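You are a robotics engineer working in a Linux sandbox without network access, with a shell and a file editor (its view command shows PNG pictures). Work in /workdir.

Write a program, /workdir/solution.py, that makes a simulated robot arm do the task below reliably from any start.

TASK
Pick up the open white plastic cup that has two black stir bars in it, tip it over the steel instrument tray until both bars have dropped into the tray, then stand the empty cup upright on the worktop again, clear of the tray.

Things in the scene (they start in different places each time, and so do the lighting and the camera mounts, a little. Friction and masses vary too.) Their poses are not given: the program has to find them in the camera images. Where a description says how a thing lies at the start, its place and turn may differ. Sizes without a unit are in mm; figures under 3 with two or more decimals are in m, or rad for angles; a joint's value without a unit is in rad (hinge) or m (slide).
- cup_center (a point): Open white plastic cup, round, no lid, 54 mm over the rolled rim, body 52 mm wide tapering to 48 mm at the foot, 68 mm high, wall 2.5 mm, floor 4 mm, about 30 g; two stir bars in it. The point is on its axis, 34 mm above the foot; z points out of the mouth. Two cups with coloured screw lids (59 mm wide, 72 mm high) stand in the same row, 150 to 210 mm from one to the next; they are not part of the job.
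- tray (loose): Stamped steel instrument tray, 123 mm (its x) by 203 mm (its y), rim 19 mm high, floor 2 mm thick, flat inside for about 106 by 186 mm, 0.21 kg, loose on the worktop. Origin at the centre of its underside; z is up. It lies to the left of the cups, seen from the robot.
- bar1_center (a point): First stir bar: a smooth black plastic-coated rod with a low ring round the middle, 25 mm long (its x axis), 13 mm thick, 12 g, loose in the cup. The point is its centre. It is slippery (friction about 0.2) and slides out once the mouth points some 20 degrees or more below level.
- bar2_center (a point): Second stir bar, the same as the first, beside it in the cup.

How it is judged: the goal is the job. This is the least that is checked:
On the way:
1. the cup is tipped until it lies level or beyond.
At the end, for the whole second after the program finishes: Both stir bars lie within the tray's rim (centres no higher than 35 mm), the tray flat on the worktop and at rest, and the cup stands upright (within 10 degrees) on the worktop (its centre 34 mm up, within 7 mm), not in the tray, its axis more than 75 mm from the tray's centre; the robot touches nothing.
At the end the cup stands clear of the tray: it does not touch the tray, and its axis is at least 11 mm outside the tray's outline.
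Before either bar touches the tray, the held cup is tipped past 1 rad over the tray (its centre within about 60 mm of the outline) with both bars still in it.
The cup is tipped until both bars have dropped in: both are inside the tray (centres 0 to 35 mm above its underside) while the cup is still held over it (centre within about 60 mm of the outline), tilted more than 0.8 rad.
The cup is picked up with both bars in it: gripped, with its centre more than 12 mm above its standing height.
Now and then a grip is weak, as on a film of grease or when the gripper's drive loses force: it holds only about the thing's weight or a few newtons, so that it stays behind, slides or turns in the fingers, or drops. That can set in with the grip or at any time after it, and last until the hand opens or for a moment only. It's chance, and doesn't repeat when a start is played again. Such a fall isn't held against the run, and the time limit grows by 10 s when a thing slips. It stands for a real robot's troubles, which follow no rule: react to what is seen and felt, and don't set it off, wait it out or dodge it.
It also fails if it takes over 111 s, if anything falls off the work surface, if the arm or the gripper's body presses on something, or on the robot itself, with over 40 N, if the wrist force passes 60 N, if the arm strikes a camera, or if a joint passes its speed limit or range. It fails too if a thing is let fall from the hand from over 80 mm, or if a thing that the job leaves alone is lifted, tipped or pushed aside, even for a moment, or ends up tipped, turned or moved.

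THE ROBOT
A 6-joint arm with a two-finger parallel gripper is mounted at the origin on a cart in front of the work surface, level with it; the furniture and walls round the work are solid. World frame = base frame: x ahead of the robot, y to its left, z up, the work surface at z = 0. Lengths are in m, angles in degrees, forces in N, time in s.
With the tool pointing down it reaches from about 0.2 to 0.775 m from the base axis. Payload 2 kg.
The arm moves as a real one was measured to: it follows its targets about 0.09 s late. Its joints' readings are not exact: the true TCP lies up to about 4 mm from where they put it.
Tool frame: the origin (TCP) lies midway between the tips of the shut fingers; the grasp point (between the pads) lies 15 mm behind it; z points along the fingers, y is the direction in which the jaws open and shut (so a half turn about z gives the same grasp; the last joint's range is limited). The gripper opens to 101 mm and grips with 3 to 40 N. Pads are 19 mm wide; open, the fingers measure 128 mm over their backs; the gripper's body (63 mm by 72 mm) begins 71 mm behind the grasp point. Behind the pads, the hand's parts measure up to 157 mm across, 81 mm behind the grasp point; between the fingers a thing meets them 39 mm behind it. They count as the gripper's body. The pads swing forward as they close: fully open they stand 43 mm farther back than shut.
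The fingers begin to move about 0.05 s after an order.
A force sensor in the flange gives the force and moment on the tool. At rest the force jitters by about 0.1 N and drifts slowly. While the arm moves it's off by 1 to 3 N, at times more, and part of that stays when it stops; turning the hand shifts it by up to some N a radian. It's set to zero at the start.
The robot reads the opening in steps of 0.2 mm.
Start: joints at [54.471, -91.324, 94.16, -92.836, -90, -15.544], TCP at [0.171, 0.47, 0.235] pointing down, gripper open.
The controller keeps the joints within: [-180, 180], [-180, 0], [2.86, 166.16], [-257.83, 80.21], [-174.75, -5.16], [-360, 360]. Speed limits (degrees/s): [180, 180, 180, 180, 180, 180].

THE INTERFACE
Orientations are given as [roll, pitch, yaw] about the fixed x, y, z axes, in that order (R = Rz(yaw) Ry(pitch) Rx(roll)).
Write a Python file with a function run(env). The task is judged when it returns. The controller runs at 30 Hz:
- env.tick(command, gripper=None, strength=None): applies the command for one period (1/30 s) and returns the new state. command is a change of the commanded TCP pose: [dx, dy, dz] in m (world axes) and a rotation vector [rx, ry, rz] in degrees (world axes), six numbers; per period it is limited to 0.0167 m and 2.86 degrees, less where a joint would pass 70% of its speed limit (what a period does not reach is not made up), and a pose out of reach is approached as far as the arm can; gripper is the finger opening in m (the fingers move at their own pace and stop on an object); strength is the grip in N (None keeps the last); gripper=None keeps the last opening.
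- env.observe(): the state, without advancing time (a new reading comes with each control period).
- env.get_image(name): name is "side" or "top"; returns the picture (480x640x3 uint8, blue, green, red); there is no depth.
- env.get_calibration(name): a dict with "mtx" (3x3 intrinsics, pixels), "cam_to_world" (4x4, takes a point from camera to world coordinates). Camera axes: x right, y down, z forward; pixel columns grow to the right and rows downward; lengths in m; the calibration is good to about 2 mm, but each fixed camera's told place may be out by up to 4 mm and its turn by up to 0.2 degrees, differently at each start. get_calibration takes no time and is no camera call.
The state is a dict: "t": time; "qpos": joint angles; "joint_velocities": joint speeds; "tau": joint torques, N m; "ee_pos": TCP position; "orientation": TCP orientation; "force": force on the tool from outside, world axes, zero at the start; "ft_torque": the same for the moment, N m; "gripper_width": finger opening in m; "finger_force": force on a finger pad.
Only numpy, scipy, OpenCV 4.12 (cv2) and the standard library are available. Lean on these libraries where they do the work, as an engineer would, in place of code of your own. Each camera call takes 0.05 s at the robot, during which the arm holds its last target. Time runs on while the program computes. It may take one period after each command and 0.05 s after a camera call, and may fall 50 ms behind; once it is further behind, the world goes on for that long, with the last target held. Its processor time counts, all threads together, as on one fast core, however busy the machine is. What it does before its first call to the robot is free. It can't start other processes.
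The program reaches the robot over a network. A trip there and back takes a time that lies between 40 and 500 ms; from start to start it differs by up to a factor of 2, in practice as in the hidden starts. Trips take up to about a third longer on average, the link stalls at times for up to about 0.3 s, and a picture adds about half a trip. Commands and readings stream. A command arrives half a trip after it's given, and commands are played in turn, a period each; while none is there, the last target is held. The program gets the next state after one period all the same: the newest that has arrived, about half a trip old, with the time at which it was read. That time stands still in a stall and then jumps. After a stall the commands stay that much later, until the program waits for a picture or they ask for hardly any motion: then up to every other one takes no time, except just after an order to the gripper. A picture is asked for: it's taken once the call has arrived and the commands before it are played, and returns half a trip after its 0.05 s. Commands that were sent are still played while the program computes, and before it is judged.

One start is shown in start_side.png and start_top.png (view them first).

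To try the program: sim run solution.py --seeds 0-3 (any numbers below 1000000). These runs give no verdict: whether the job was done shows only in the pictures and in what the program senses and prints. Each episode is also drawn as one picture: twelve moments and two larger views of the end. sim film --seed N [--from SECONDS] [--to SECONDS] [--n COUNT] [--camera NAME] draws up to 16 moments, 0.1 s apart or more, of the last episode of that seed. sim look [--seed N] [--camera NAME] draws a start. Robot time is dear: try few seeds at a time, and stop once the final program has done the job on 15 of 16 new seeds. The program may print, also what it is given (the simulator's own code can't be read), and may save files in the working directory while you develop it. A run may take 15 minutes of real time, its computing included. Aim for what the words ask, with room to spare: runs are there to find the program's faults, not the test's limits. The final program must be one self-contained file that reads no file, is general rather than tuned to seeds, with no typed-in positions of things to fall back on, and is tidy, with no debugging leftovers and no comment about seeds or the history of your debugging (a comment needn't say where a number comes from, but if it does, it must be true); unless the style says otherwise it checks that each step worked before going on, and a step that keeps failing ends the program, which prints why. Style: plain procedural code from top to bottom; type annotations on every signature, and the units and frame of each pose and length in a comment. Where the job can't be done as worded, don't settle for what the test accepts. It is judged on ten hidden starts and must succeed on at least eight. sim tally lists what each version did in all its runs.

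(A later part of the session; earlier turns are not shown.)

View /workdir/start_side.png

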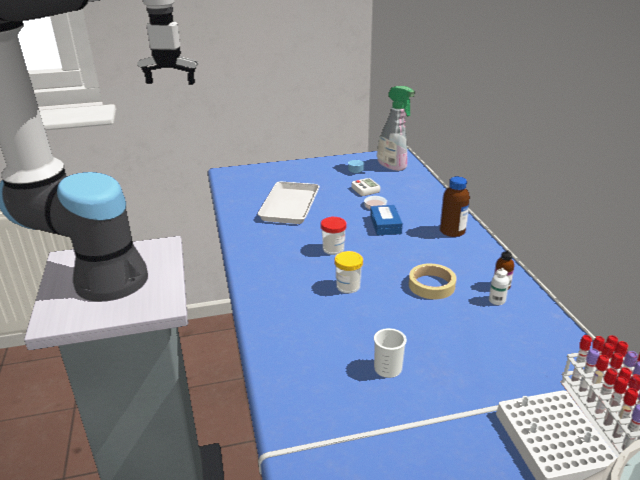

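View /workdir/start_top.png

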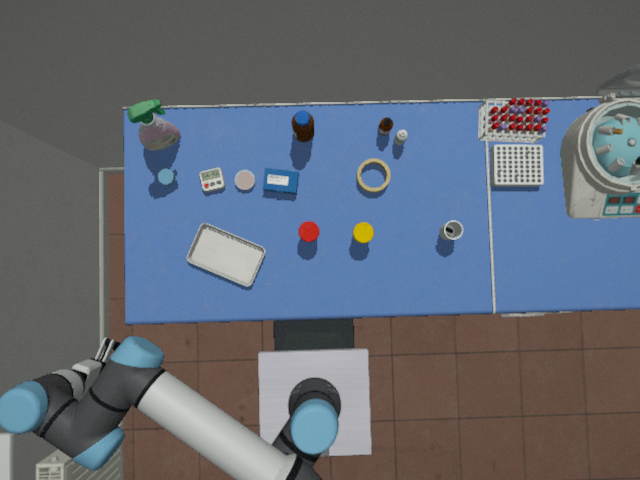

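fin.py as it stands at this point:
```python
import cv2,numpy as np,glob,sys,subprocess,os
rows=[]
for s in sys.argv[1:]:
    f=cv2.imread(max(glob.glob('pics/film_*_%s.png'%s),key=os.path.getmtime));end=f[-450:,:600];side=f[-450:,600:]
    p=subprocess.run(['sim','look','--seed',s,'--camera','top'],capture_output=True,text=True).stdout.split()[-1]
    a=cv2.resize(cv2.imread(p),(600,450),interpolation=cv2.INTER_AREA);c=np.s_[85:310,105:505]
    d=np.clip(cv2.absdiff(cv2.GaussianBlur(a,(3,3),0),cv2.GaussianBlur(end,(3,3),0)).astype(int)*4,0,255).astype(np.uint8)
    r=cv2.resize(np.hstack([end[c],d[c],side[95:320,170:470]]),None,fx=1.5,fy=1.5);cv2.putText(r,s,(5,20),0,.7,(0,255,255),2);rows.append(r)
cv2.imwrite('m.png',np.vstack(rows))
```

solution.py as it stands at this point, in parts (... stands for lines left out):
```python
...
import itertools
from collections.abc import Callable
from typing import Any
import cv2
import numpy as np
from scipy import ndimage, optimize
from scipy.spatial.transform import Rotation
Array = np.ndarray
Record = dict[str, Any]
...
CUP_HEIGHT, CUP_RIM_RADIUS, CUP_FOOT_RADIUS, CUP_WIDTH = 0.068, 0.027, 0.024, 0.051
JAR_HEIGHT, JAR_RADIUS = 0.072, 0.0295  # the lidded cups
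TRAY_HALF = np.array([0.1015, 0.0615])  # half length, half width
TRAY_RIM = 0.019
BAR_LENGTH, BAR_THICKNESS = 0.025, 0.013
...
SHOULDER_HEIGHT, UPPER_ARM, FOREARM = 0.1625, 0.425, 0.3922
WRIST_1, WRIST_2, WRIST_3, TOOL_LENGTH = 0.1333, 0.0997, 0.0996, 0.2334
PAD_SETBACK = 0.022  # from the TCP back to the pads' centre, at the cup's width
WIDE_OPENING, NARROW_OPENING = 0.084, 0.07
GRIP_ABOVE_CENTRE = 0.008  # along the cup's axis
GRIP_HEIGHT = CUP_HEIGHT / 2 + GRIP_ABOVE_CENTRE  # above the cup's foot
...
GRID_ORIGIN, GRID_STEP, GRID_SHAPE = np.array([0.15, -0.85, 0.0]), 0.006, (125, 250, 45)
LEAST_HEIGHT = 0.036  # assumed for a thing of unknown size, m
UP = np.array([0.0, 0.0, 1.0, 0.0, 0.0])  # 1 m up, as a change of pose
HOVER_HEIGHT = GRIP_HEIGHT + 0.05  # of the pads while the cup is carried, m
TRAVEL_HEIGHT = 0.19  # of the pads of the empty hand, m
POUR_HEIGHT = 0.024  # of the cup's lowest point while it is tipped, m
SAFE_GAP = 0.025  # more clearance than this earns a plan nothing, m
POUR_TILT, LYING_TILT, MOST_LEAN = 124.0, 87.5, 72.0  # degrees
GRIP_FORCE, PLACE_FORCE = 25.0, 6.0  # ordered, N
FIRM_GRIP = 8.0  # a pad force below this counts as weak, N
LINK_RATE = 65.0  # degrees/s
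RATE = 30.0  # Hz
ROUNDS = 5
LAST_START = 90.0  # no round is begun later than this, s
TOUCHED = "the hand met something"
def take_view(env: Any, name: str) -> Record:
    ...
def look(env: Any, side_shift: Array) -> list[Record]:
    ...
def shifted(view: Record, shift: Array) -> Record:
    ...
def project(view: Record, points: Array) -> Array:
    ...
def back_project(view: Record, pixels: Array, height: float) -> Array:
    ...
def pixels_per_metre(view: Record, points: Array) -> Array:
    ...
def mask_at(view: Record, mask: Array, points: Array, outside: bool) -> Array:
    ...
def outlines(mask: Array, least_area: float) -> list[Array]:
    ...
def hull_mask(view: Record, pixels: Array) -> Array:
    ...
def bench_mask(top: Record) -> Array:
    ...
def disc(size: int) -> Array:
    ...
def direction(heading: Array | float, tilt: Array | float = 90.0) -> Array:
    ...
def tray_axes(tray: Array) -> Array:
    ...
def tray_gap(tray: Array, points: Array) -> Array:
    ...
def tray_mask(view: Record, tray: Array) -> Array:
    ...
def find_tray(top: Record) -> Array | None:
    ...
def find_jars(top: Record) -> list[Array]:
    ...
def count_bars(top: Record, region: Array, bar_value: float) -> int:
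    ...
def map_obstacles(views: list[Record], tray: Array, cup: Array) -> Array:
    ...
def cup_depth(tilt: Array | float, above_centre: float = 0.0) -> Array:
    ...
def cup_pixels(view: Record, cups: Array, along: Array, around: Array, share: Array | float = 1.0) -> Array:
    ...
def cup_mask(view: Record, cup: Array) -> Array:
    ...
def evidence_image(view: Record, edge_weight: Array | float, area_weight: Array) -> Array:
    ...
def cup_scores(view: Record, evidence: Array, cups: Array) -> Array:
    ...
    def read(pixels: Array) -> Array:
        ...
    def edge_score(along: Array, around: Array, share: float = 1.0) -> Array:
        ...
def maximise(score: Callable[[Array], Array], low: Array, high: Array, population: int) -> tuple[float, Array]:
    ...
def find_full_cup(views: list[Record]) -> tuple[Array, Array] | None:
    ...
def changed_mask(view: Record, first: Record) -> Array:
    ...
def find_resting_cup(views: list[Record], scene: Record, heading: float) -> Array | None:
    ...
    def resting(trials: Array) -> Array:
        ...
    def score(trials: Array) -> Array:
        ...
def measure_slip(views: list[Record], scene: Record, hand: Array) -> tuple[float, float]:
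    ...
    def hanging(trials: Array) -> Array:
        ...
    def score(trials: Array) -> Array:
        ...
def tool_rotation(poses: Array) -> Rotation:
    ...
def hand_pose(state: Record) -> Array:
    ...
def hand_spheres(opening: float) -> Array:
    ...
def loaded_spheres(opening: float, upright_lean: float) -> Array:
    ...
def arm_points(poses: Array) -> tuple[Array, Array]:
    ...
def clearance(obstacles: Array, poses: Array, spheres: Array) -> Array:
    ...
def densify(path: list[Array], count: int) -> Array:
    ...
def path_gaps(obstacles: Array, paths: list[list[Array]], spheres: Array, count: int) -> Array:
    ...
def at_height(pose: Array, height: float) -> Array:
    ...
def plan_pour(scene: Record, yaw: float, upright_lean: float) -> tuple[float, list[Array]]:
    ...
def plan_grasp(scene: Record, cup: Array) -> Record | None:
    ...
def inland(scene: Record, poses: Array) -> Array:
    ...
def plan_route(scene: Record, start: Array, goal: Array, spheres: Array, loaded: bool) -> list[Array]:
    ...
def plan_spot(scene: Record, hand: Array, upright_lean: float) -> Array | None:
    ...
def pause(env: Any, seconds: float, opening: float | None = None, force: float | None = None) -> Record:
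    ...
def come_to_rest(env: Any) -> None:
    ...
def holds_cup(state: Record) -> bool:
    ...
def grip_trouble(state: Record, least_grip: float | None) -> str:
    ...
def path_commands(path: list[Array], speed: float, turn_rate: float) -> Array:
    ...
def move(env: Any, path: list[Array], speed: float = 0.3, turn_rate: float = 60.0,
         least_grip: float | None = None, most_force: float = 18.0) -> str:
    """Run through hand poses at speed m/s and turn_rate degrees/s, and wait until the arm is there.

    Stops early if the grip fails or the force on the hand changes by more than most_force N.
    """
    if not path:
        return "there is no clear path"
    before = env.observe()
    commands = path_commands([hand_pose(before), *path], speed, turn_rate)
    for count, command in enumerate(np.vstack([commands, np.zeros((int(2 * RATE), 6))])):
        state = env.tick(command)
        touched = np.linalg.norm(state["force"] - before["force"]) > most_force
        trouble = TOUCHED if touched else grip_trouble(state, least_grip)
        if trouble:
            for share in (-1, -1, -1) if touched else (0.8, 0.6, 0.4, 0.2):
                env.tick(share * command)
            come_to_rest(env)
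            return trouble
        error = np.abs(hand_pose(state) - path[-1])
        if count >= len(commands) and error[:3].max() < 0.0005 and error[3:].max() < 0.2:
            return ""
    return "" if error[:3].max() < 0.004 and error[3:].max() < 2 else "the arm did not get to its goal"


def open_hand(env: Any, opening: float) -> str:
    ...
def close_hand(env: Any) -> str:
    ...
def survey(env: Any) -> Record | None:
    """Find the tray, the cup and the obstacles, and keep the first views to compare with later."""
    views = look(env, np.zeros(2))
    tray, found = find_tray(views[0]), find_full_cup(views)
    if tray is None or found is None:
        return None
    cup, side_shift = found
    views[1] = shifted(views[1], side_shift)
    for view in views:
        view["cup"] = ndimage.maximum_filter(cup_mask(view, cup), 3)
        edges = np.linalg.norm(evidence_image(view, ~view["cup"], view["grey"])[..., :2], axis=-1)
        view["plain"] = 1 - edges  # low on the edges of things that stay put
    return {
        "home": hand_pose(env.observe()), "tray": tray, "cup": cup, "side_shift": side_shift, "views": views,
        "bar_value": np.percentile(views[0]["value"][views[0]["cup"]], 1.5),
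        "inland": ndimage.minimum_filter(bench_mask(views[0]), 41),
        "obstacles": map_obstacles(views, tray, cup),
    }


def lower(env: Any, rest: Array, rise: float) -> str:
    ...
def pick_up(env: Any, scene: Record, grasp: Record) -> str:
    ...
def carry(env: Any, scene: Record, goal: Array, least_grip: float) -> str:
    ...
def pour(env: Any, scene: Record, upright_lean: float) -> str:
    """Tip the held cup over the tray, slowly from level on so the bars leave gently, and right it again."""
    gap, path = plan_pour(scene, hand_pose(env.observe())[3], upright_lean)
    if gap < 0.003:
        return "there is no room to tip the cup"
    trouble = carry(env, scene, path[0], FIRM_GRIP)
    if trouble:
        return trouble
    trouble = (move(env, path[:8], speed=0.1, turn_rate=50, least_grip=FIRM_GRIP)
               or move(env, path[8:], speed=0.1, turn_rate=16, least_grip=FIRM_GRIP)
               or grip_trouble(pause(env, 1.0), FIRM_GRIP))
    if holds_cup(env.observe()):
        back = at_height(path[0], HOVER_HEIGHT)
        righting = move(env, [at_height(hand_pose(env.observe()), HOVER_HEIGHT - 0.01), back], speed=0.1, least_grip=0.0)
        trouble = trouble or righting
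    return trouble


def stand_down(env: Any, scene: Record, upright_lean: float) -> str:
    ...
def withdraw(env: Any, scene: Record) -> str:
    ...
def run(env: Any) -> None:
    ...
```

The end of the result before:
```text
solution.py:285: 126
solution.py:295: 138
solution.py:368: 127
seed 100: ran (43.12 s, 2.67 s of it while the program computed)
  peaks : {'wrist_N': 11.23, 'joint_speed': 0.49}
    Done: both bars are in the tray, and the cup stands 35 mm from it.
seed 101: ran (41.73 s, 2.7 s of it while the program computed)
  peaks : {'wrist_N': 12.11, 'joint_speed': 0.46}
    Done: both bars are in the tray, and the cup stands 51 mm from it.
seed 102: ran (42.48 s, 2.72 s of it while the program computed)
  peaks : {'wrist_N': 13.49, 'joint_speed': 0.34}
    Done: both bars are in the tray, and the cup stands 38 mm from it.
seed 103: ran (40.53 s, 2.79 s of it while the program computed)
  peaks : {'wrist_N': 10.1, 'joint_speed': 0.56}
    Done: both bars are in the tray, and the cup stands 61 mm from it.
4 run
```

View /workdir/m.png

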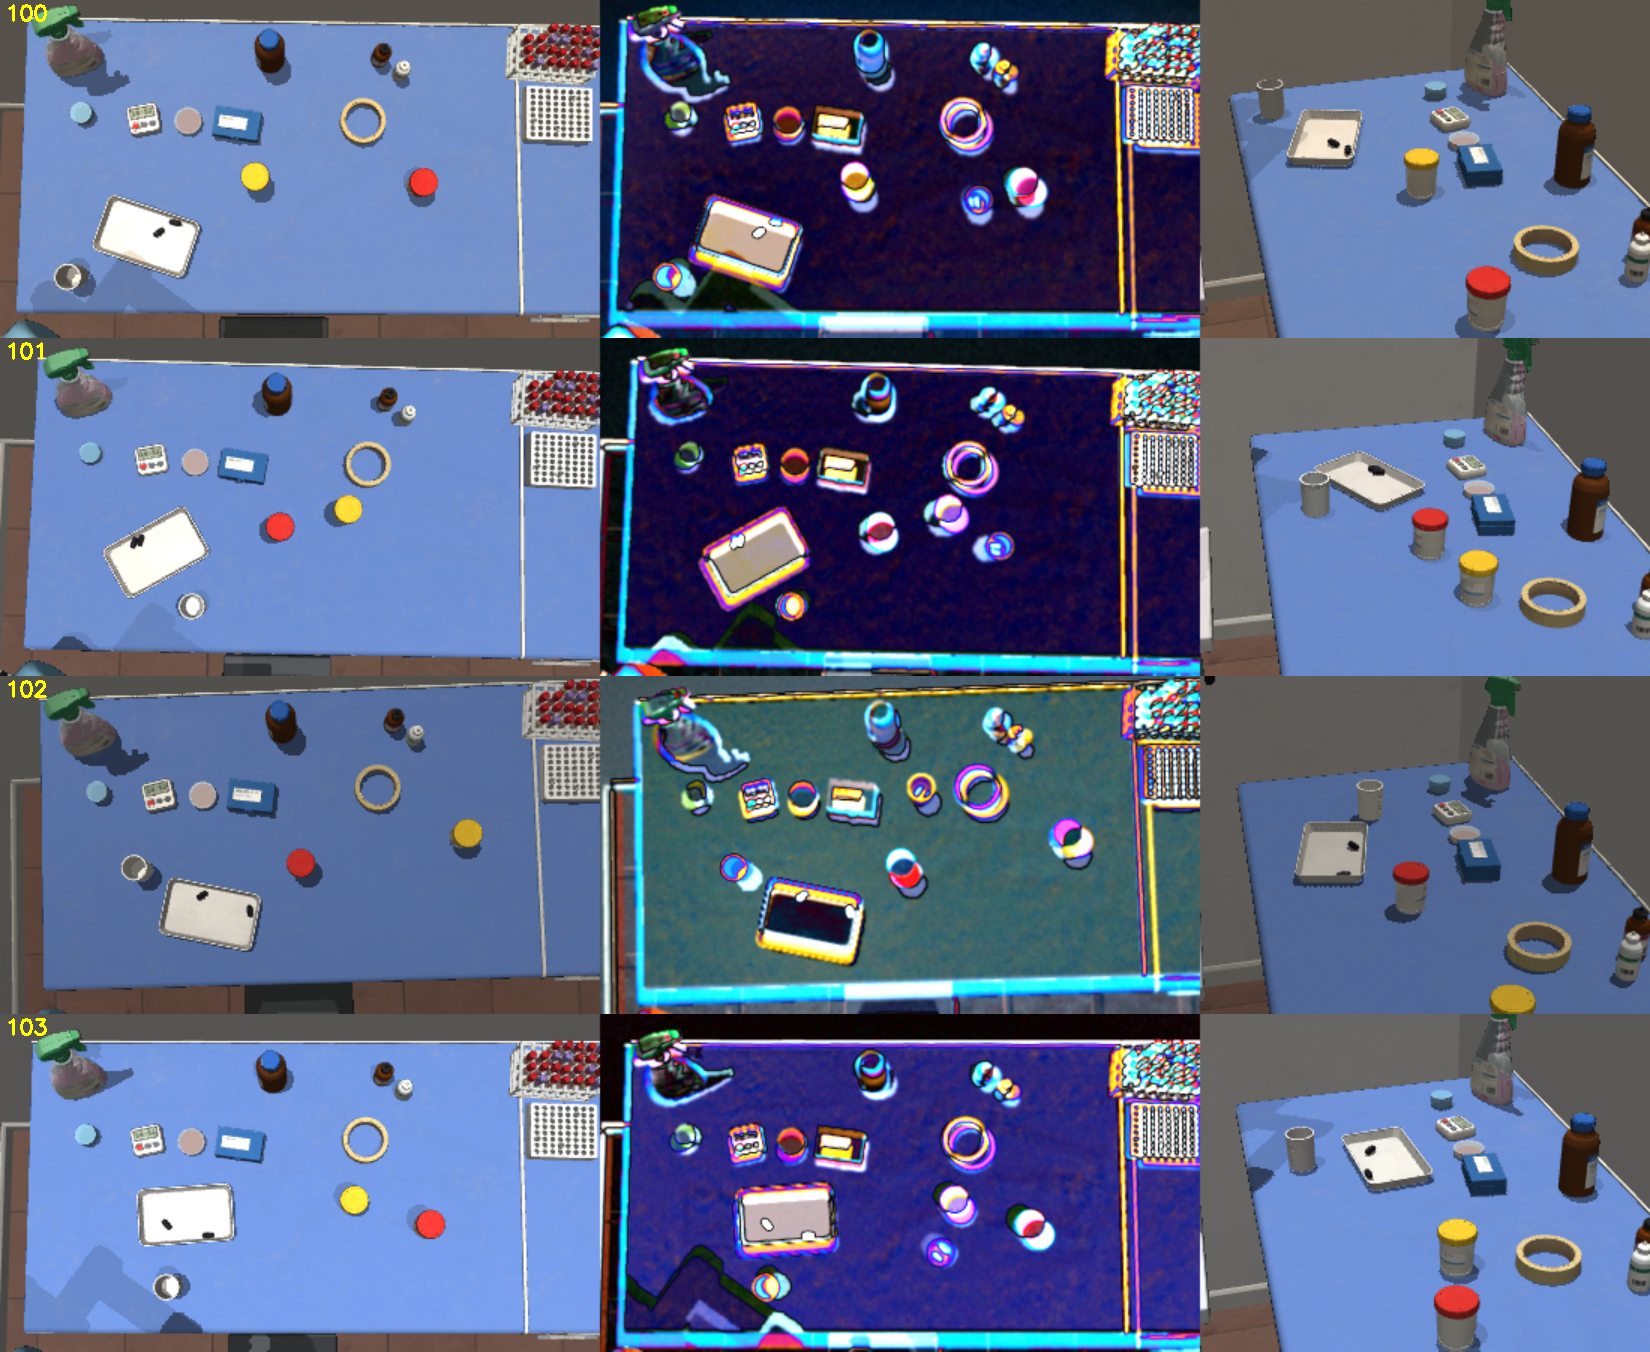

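```bash
cd /workdir; awk 'length>120{print FNR": "$0}' solution.py; sed -n 1,60p solution.py; sim film --seed 102 --from 0 --to 42.4 --n 2 --camera top; python3 -c "
import cv2,glob,os;f=max(glob.glob('pics/part*'),key=os.path.getmtime);print(f,cv2.imread(f).shape)"; grep -n "^def \|^    def " solution.py | grep -v -- "->"
```

```text
67:     hue, saturation, _ = cv2.split(cv2.cvtColor(cv2.GaussianBlur(image, (3, 3), 0.5), cv2.COLOR_BGR2HSV).astype(np.float32))
250:     local = np.stack(np.broadcast_arrays(radius * np.cos(around), radius * np.sin(around), (along - 0.5) * CUP_HEIGHT), -1)
266:     return np.dstack([(xx - yy) * weight, 2 * xy * weight, np.where(view["worktop"], -2, area_weight)]).astype(np.float32)
285:     rim_near, rim_far, foot_near, foot_far = (edge_score(np.array(end), near + turn) for end in (1, 0) for turn in (0, np.pi))
295:     rim, foot = (read(cup_pixels(view, cups, np.array(end), 2.4 * spiral, 0.95 * np.sqrt(spiral / 20)))[..., 2].mean(1) for end in (1, 0))
345:         evidence.append(evidence_image(view, ndimage.maximum_filter(changed, 3) * np.maximum(first["plain"], 0.4), votes))
368:     best_score, best = max((maximise(score, guess - reach, guess + reach, 12) for _, guess in guesses), key=lambda fit: fit[0])
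545:         bends = np.array([a + share * (b - a) + [detour, 0, 0, 0, 0] for share, detour in ((0.15, first), (0.75, second))])
547:         costs.append(0.2 * extra + 0.01 * (abs(first) + abs(second)) + 0.015 * (loaded and not inland(scene, bends).all()))
738:         righting = move(env, [at_height(hand_pose(env.observe()), HOVER_HEIGHT - 0.01), back], speed=0.1, least_grip=0.0)
"""Pour two stir bars from an open cup into a steel tray and stand the cup down again.

The hand grips the cup from the side, leaning, and tips it about the level jaw axis. Each round
starts with a look from the home pose and does what is still to do, so that a cup which has
slipped or dropped is found and picked up again.

Lengths are in m and angles in degrees, in the world (robot base) frame unless noted.
Hand pose [x, y, z, yaw, lean]: the point between the pads when they hold the cup, the heading of
    the tool's x axis, and how far the fingers swing from straight down towards that heading.
Cup pose [x, y, z, heading, tilt]: its centre, and how far its mouth swings from straight up
    towards the heading.
Tray pose [x, y, heading]: its centre and the heading of its long side.
Steps that can go wrong return what went wrong as text, or "" when they worked.
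"""
import itertools
from collections.abc import Callable
from typing import Any

import cv2
import numpy as np
from scipy import ndimage, optimize
from scipy.spatial.transform import Rotation

Array = np.ndarray
Record = dict[str, Any]

# Sizes of the things, m.
CUP_HEIGHT, CUP_RIM_RADIUS, CUP_FOOT_RADIUS, CUP_WIDTH = 0.068, 0.027, 0.024, 0.051
JAR_HEIGHT, JAR_RADIUS = 0.072, 0.0295  # the lidded cups
TRAY_HALF = np.array([0.1015, 0.0615])  # half length, half width
TRAY_RIM = 0.019
BAR_LENGTH, BAR_THICKNESS = 0.025, 0.013

# Link lengths of the arm (those of a UR5e) and sizes of the hand, m.
SHOULDER_HEIGHT, UPPER_ARM, FOREARM = 0.1625, 0.425, 0.3922
WRIST_1, WRIST_2, WRIST_3, TOOL_LENGTH = 0.1333, 0.0997, 0.0996, 0.2334
PAD_SETBACK = 0.022  # from the TCP back to the pads' centre, at the cup's width
WIDE_OPENING, NARROW_OPENING = 0.084, 0.07
GRIP_ABOVE_CENTRE = 0.008  # along the cup's axis
GRIP_HEIGHT = CUP_HEIGHT / 2 + GRIP_ABOVE_CENTRE  # above the cup's foot

# Obstacle grid: its first corner and its step in m, and its size in cells.
GRID_ORIGIN, GRID_STEP, GRID_SHAPE = np.array([0.15, -0.85, 0.0]), 0.006, (125, 250, 45)
LEAST_HEIGHT = 0.036  # assumed for a thing of unknown size, m

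UP = np.array([0.0, 0.0, 1.0, 0.0, 0.0])  # 1 m up, as a change of pose
HOVER_HEIGHT = GRIP_HEIGHT + 0.05  # of the pads while the cup is carried, m
TRAVEL_HEIGHT = 0.19  # of the pads of the empty hand, m
POUR_HEIGHT = 0.024  # of the cup's lowest point while it is tipped, m
SAFE_GAP = 0.025  # more clearance than this earns a plan nothing, m
POUR_TILT, LYING_TILT, MOST_LEAN = 124.0, 87.5, 72.0  # degrees
GRIP_FORCE, PLACE_FORCE = 25.0, 6.0  # ordered, N
FIRM_GRIP = 8.0  # a pad force below this counts as weak, N
LINK_RATE = 65.0  # degrees/s
RATE = 30.0  # Hz
ROUNDS = 5
LAST_START = 90.0  # no round is begun later than this, s
TOUCHED = "the hand met something"


picture: /workdir/pics/part_1_102.png
pics/part_1_102.png (450, 1200, 3)
614:def move(env: Any, path: list[Array], speed: float = 0.3, turn_rate: float = 60.0,
```

```bash
cd /workdir; python3 - <<'E'
s=open('solution.py').read()
def rep(a,b,n=1):
    global s
    assert s.count(a)==n,a
    s=s.replace(a,b)
rep('''    hue, saturation, _ = cv2.split(cv2.cvtColor(cv2.GaussianBlur(image, (3, 3), 0.5), cv2.COLOR_BGR2HSV).astype(np.float32))
''','''    smooth = cv2.GaussianBlur(image, (3, 3), 0.5)
    hue, saturation, _ = cv2.split(cv2.cvtColor(smooth, cv2.COLOR_BGR2HSV).astype(np.float32))
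''')
rep('''    local = np.stack(np.broadcast_arrays(radius * np.cos(around), radius * np.sin(around), (along - 0.5) * CUP_HEIGHT), -1)
''','''    height = (along - 0.5) * CUP_HEIGHT
    local = np.stack(np.broadcast_arrays(radius * np.cos(around), radius * np.sin(around), height), -1)
''')
rep('''    return np.dstack([(xx - yy) * weight, 2 * xy * weight, np.where(view["worktop"], -2, area_weight)]).astype(np.float32)
''','''    votes = np.where(view["worktop"], -2, area_weight)
    return np.dstack([(xx - yy) * weight, 2 * xy * weight, votes]).astype(np.float32)
''')
rep('''near + turn) for end in (1, 0) for turn''','''near + turn)
                                              for end in (1, 0) for turn''')
rep('''[..., 2].mean(1) for end in (1, 0))''','''[..., 2].mean(1)
                 for end in (1, 0))''')
rep('''        evidence.append(evidence_image(view, ndimage.maximum_filter(changed, 3) * np.maximum(first["plain"], 0.4), votes))
''','''        new_edges = ndimage.maximum_filter(changed, 3) * np.maximum(first["plain"], 0.4)
        evidence.append(evidence_image(view, new_edges, votes))
''')
rep('''    best_score, best = max((maximise(score, guess - reach, guess + reach, 12) for _, guess in guesses), key=lambda fit: fit[0])
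''','''    refined = [maximise(score, guess - reach, guess + reach, 12) for _, guess in guesses]
    best_score, best = max(refined, key=lambda fit: fit[0])
''')
rep('''[detour, 0, 0, 0, 0] for share, detour''','''[detour, 0, 0, 0, 0]
                          for share, detour''')
rep('''        costs.append(0.2 * extra + 0.01 * (abs(first) + abs(second)) + 0.015 * (loaded and not inland(scene, bends).all()))
''','''        near_edge = loaded and not inland(scene, bends).all()
        costs.append(0.2 * extra + 0.01 * (abs(first) + abs(second)) + 0.015 * near_edge)
''')
rep('''        back = at_height(path[0], HOVER_HEIGHT)
        righting = move(env, [at_height(hand_pose(env.observe()), HOVER_HEIGHT - 0.01), back], speed=0.1, least_grip=0.0)
''','''        back = [at_height(hand_pose(env.observe()), HOVER_HEIGHT - 0.01), at_height(path[0], HOVER_HEIGHT)]
        righting = move(env, back, speed=0.1, least_grip=0.0)
''')
rep('''    """Find the tray, the cup and the obstacles, and keep the first views to compare with later."""''','''    """The scene: home, tray and cup poses, the obstacles, and the first views to compare later ones with."""''')
rep('''    """Run through hand poses at speed m/s and turn_rate degrees/s, and wait until the arm is there.

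    Stops early if the grip fails or the force on the hand changes by more than most_force N.
''','''    """Run through hand poses at speed m/s and turn_rate degrees/s, and wait until the arm is there.

    Stops early if the force on the hand changes by more than most_force N or, when least_grip
    is given, if the cup leaves the fingers or they press with less than least_grip N.
''')
open('solution.py','w').write(s)
E
cat > fin.py <<'E'
import cv2,numpy as np,glob,sys,subprocess,os,re
rows=[]
for s,T in re.findall(r'seed (\d+): \w+.*?\(([\d.]+) s',open('o.txt').read()):
    f=cv2.imread(max(glob.glob('pics/film_*_%s.png'%s),key=os.path.getmtime));side=f[-450:,600:]
    p=subprocess.run(['sim','film','--seed',s,'--camera','top','--from','0','--to',str(float(T)-.1),'--n','2'],capture_output=True,text=True).stdout.split()[-1]
    im=cv2.imread(p);a,end=im[:,:600],im[:,600:];c=np.s_[85:310,105:505]
    d=np.clip(cv2.absdiff(a,end).astype(int)*4,0,255).astype(np.uint8)
    r=cv2.resize(np.hstack([end[c],d[c],side[95:320,170:470]]),None,fx=1.4,fy=1.4);cv2.putText(r,s,(5,20),0,.7,(0,255,255),2);rows.append(r)
cv2.imwrite('m.png',np.vstack(rows))
E
cat > batch.sh <<'E'
sim run solution.py --seeds $1 > o.txt; sed 's/(forces smoothed.*limit)//' o.txt | grep -v "printed:\|drawn"; python3 fin.py
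E
bash batch.sh 200-205
```

View /workdir/m.png

```text
seed 200: ran (41.96 s, 2.73 s of it while the program computed)
  peaks : {'wrist_N': 9.72, 'joint_speed': 0.56}
    Done: both bars are in the tray, and the cup stands 59 mm from it.
seed 201: ran (40.34 s, 2.73 s of it while the program computed)
  peaks : {'wrist_N': 10.54, 'joint_speed': 0.33}
    Done: both bars are in the tray, and the cup stands 40 mm from it.
seed 202: ran (44.17 s, 2.51 s of it while the program computed)
  peaks : {'wrist_N': 11.04, 'joint_speed': 0.5}
    Done: both bars are in the tray, and the cup stands 53 mm from it.
seed 203: ran (43.23 s, 2.77 s of it while the program computed)
  peaks : {'wrist_N': 11.98, 'joint_speed': 0.46}
    Done: both bars are in the tray, and the cup stands 39 mm from it.
seed 204: ran (43.45 s, 2.58 s of it while the program computed)
  peaks : {'wrist_N': 12.69, 'joint_speed': 0.46}
    Setback: the grip is not firm; gripping again.
    Done: both bars are in the tray, and the cup stands 55 mm from it.
seed 205: ran (42.58 s, 2.49 s of it while the program computed)
  peaks : {'wrist_N': 10.52, 'joint_speed': 0.38}
    Done: both bars are in the tray, and the cup stands 42 mm from it.
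6 run
```

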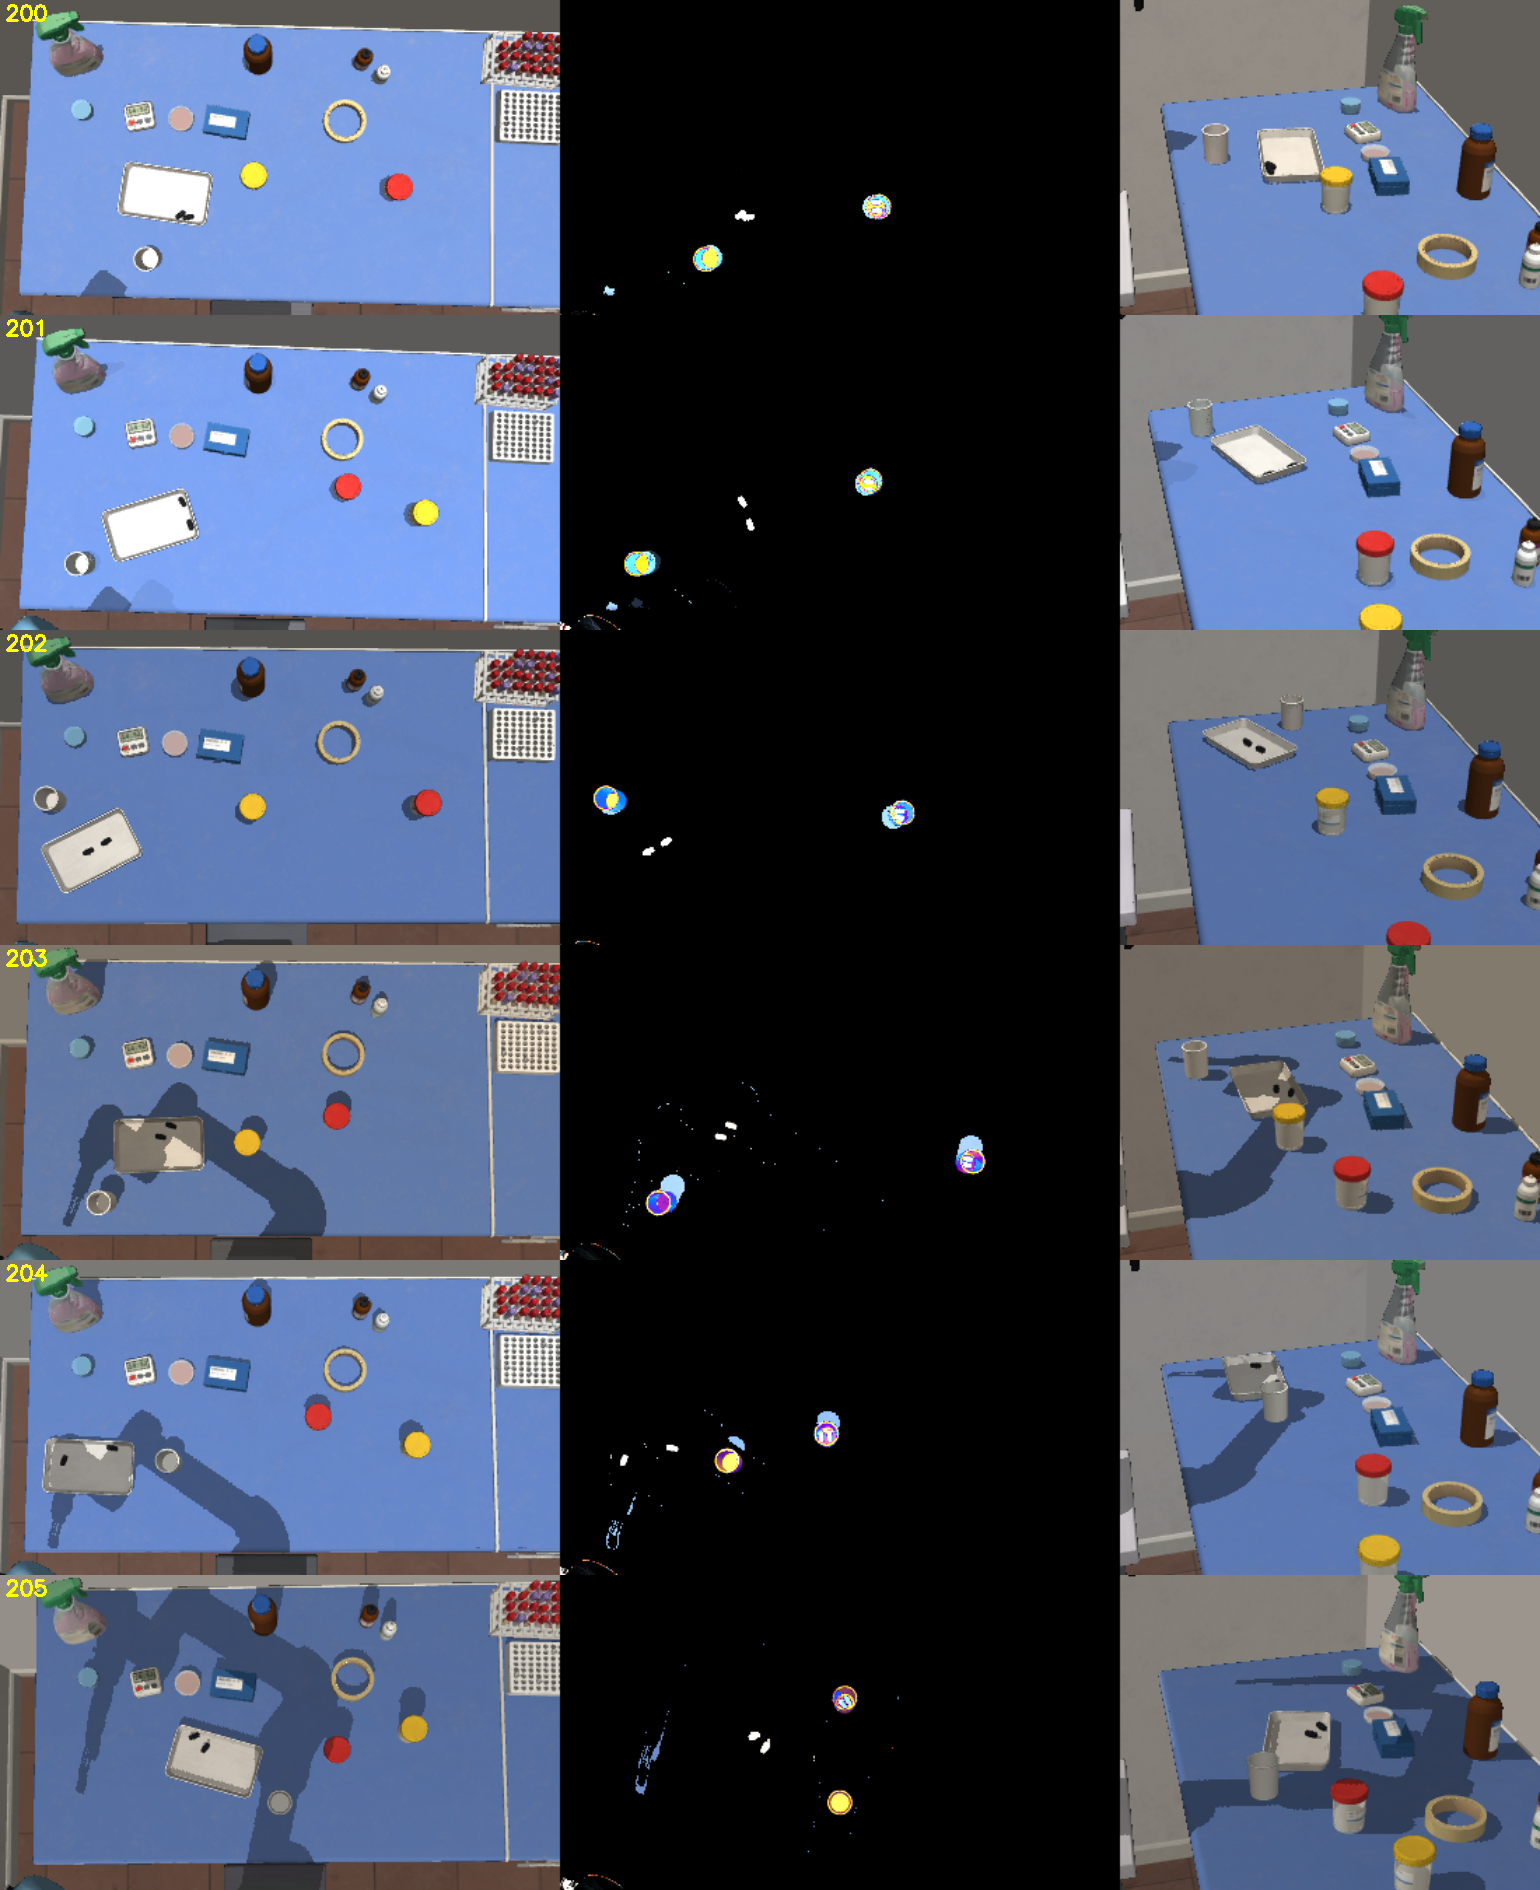

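```bash
cd /workdir; bash batch.sh 206-210
```

View /workdir/m.png

```text
seed 206: ran (41.28 s, 2.76 s of it while the program computed)
  peaks : {'wrist_N': 12.46, 'joint_speed': 0.35}
    Done: both bars are in the tray, and the cup stands 40 mm from it.
seed 207: ran (40.84 s, 2.79 s of it while the program computed)
  peaks : {'wrist_N': 10.87, 'joint_speed': 0.33}
    Setback: the grip is not firm; gripping again.
    Done: both bars are in the tray, and the cup stands 46 mm from it.
seed 208: ran (49.63 s, 2.58 s of it while the program computed)
  peaks : {'wrist_N': 3.57, 'joint_speed': 0.54}
    Setback: the grip is not firm; gripping again.
    Done: both bars are in the tray, and the cup stands 54 mm from it.
seed 209: ran (40.03 s, 3.04 s of it while the program computed)
  peaks : {'wrist_N': 12.52, 'joint_speed': 0.35}
    Done: both bars are in the tray, and the cup stands 63 mm from it.
seed 210: ran (47.53 s, 2.52 s of it while the program computed)
  peaks : {'wrist_N': 12.09, 'joint_speed': 0.38}
    Done: both bars are in the tray, and the cup stands 48 mm from it.
5 run
```

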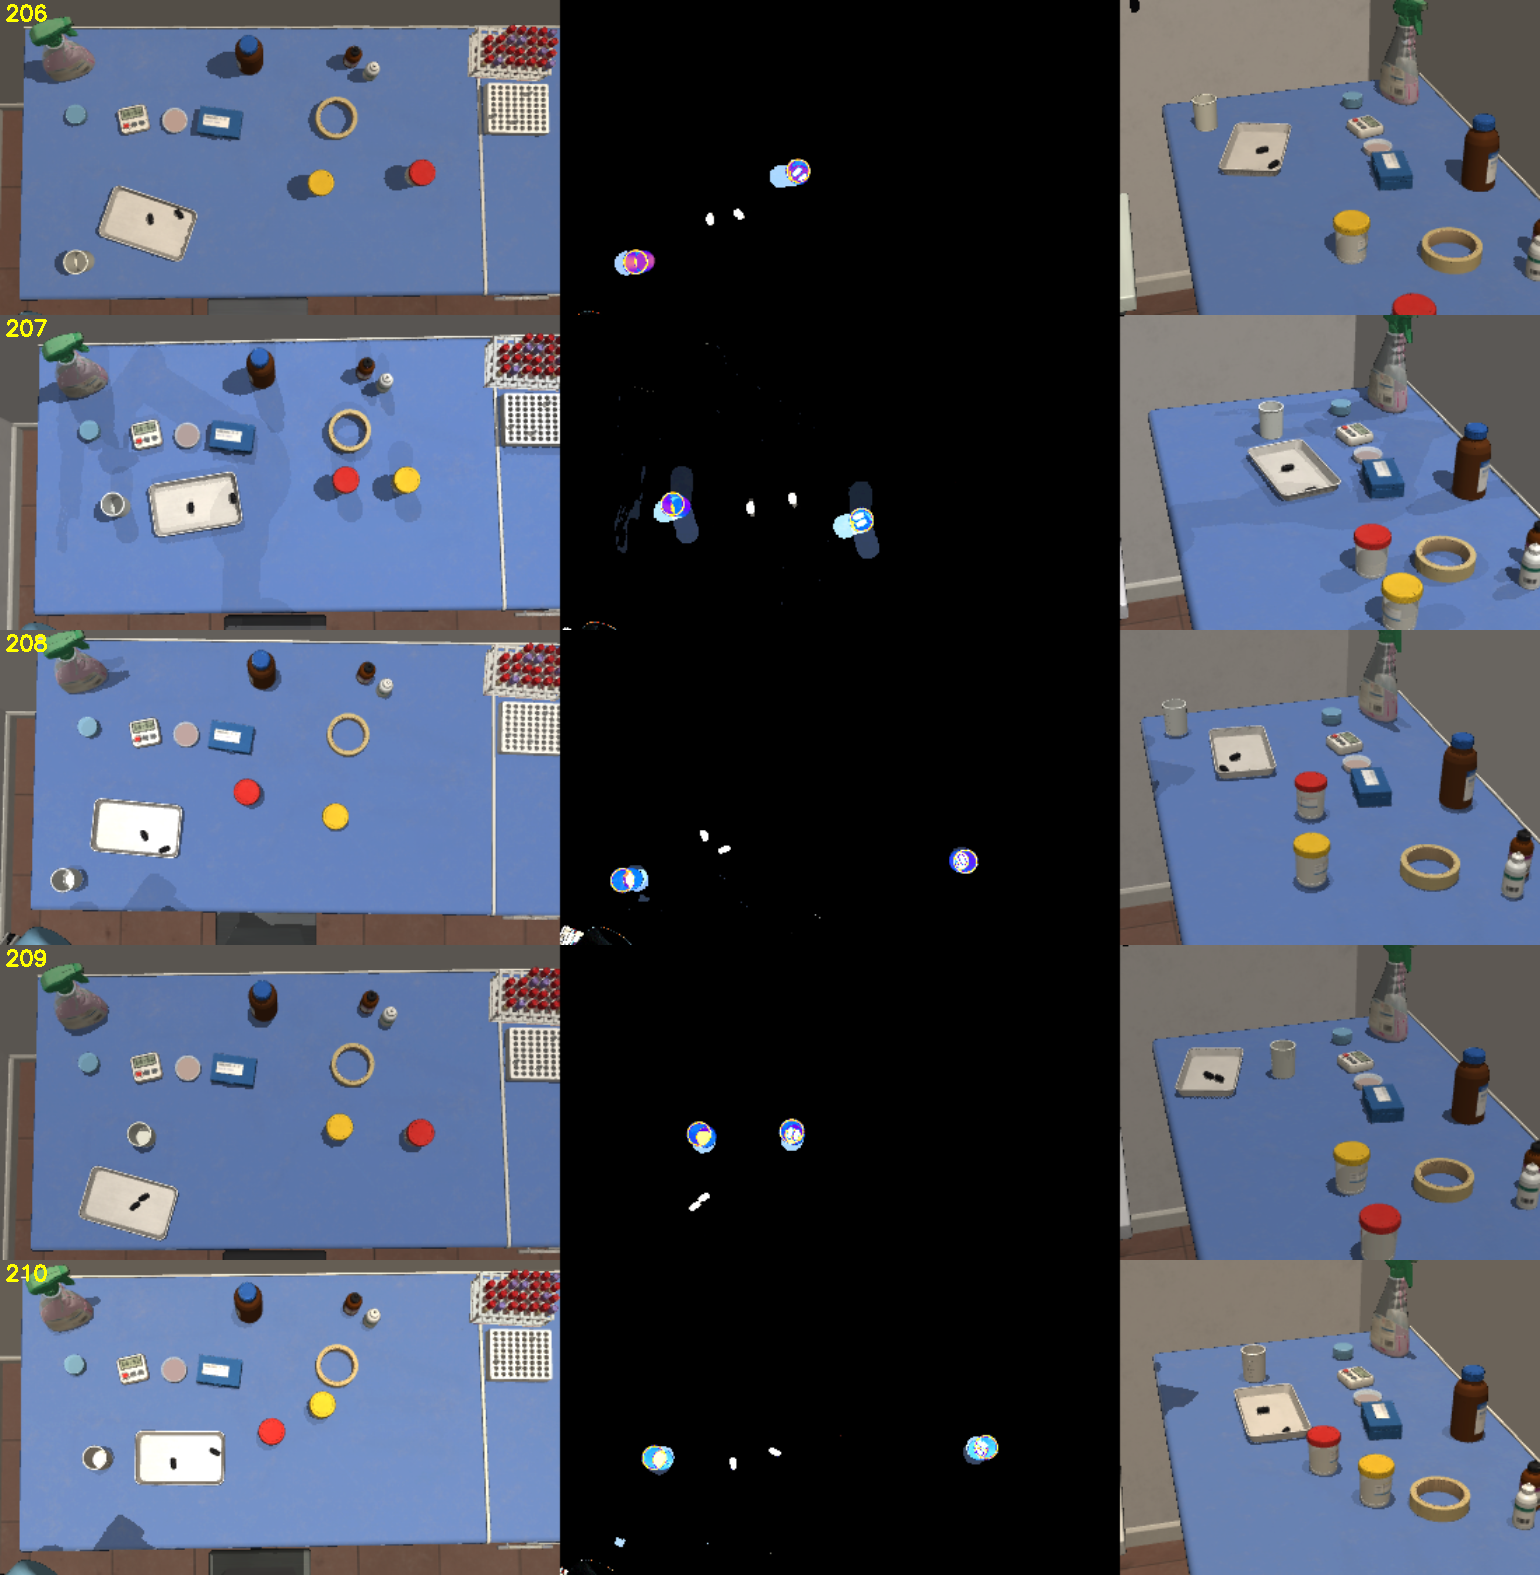

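```bash
cd /workdir; p=$(sim film --seed 208 --from 37 --to 45 --n 16 | awk '{print $NF}'); python3 -c "
import cv2,numpy as np
im=cv2.imread('$p');print(im.shape);H,W=im.shape[0]//4,im.shape[1]//4
t=[cv2.resize(im[r*H:(r+1)*H,c*W:(c+1)*W][int(H*.17):int(H*.47),int(W*.26):int(W*.53)],(360,300),interpolation=cv2.INTER_CUBIC) for r in range(4) for c in range(4)]
cv2.imwrite('m1.png',np.vstack([np.hstack(t[i:i+4]) for i in range(0,16,4)]))"; bash batch.sh 211-215
```

View /workdir/m1.png

View /workdir/m.png

```text
(900, 1200, 3)
seed 211: ran (39.16 s, 2.69 s of it while the program computed)
  peaks : {'wrist_N': 10.39, 'joint_speed': 0.34}
    Done: both bars are in the tray, and the cup stands 63 mm from it.
seed 212: ran (40.66 s, 2.74 s of it while the program computed)
  peaks : {'wrist_N': 8.8, 'joint_speed': 0.54}
    Done: both bars are in the tray, and the cup stands 36 mm from it.
seed 213: ran (49.8 s, 2.74 s of it while the program computed)
  peaks : {'wrist_N': 11.2, 'joint_speed': 0.41}
    Done: both bars are in the tray, and the cup stands 46 mm from it.
seed 214: ran (46.01 s, 2.69 s of it while the program computed)
  peaks : {'wrist_N': 12.22, 'joint_speed': 0.45}
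    Done: both bars are in the tray, and the cup stands 41 mm from it.
seed 215: ran (43.4 s, 2.55 s of it while the program computed)
  peaks : {'wrist_N': 8.4, 'joint_speed': 0.5}
    Done: both bars are in the tray, and the cup stands 37 mm from it.
5 run
```

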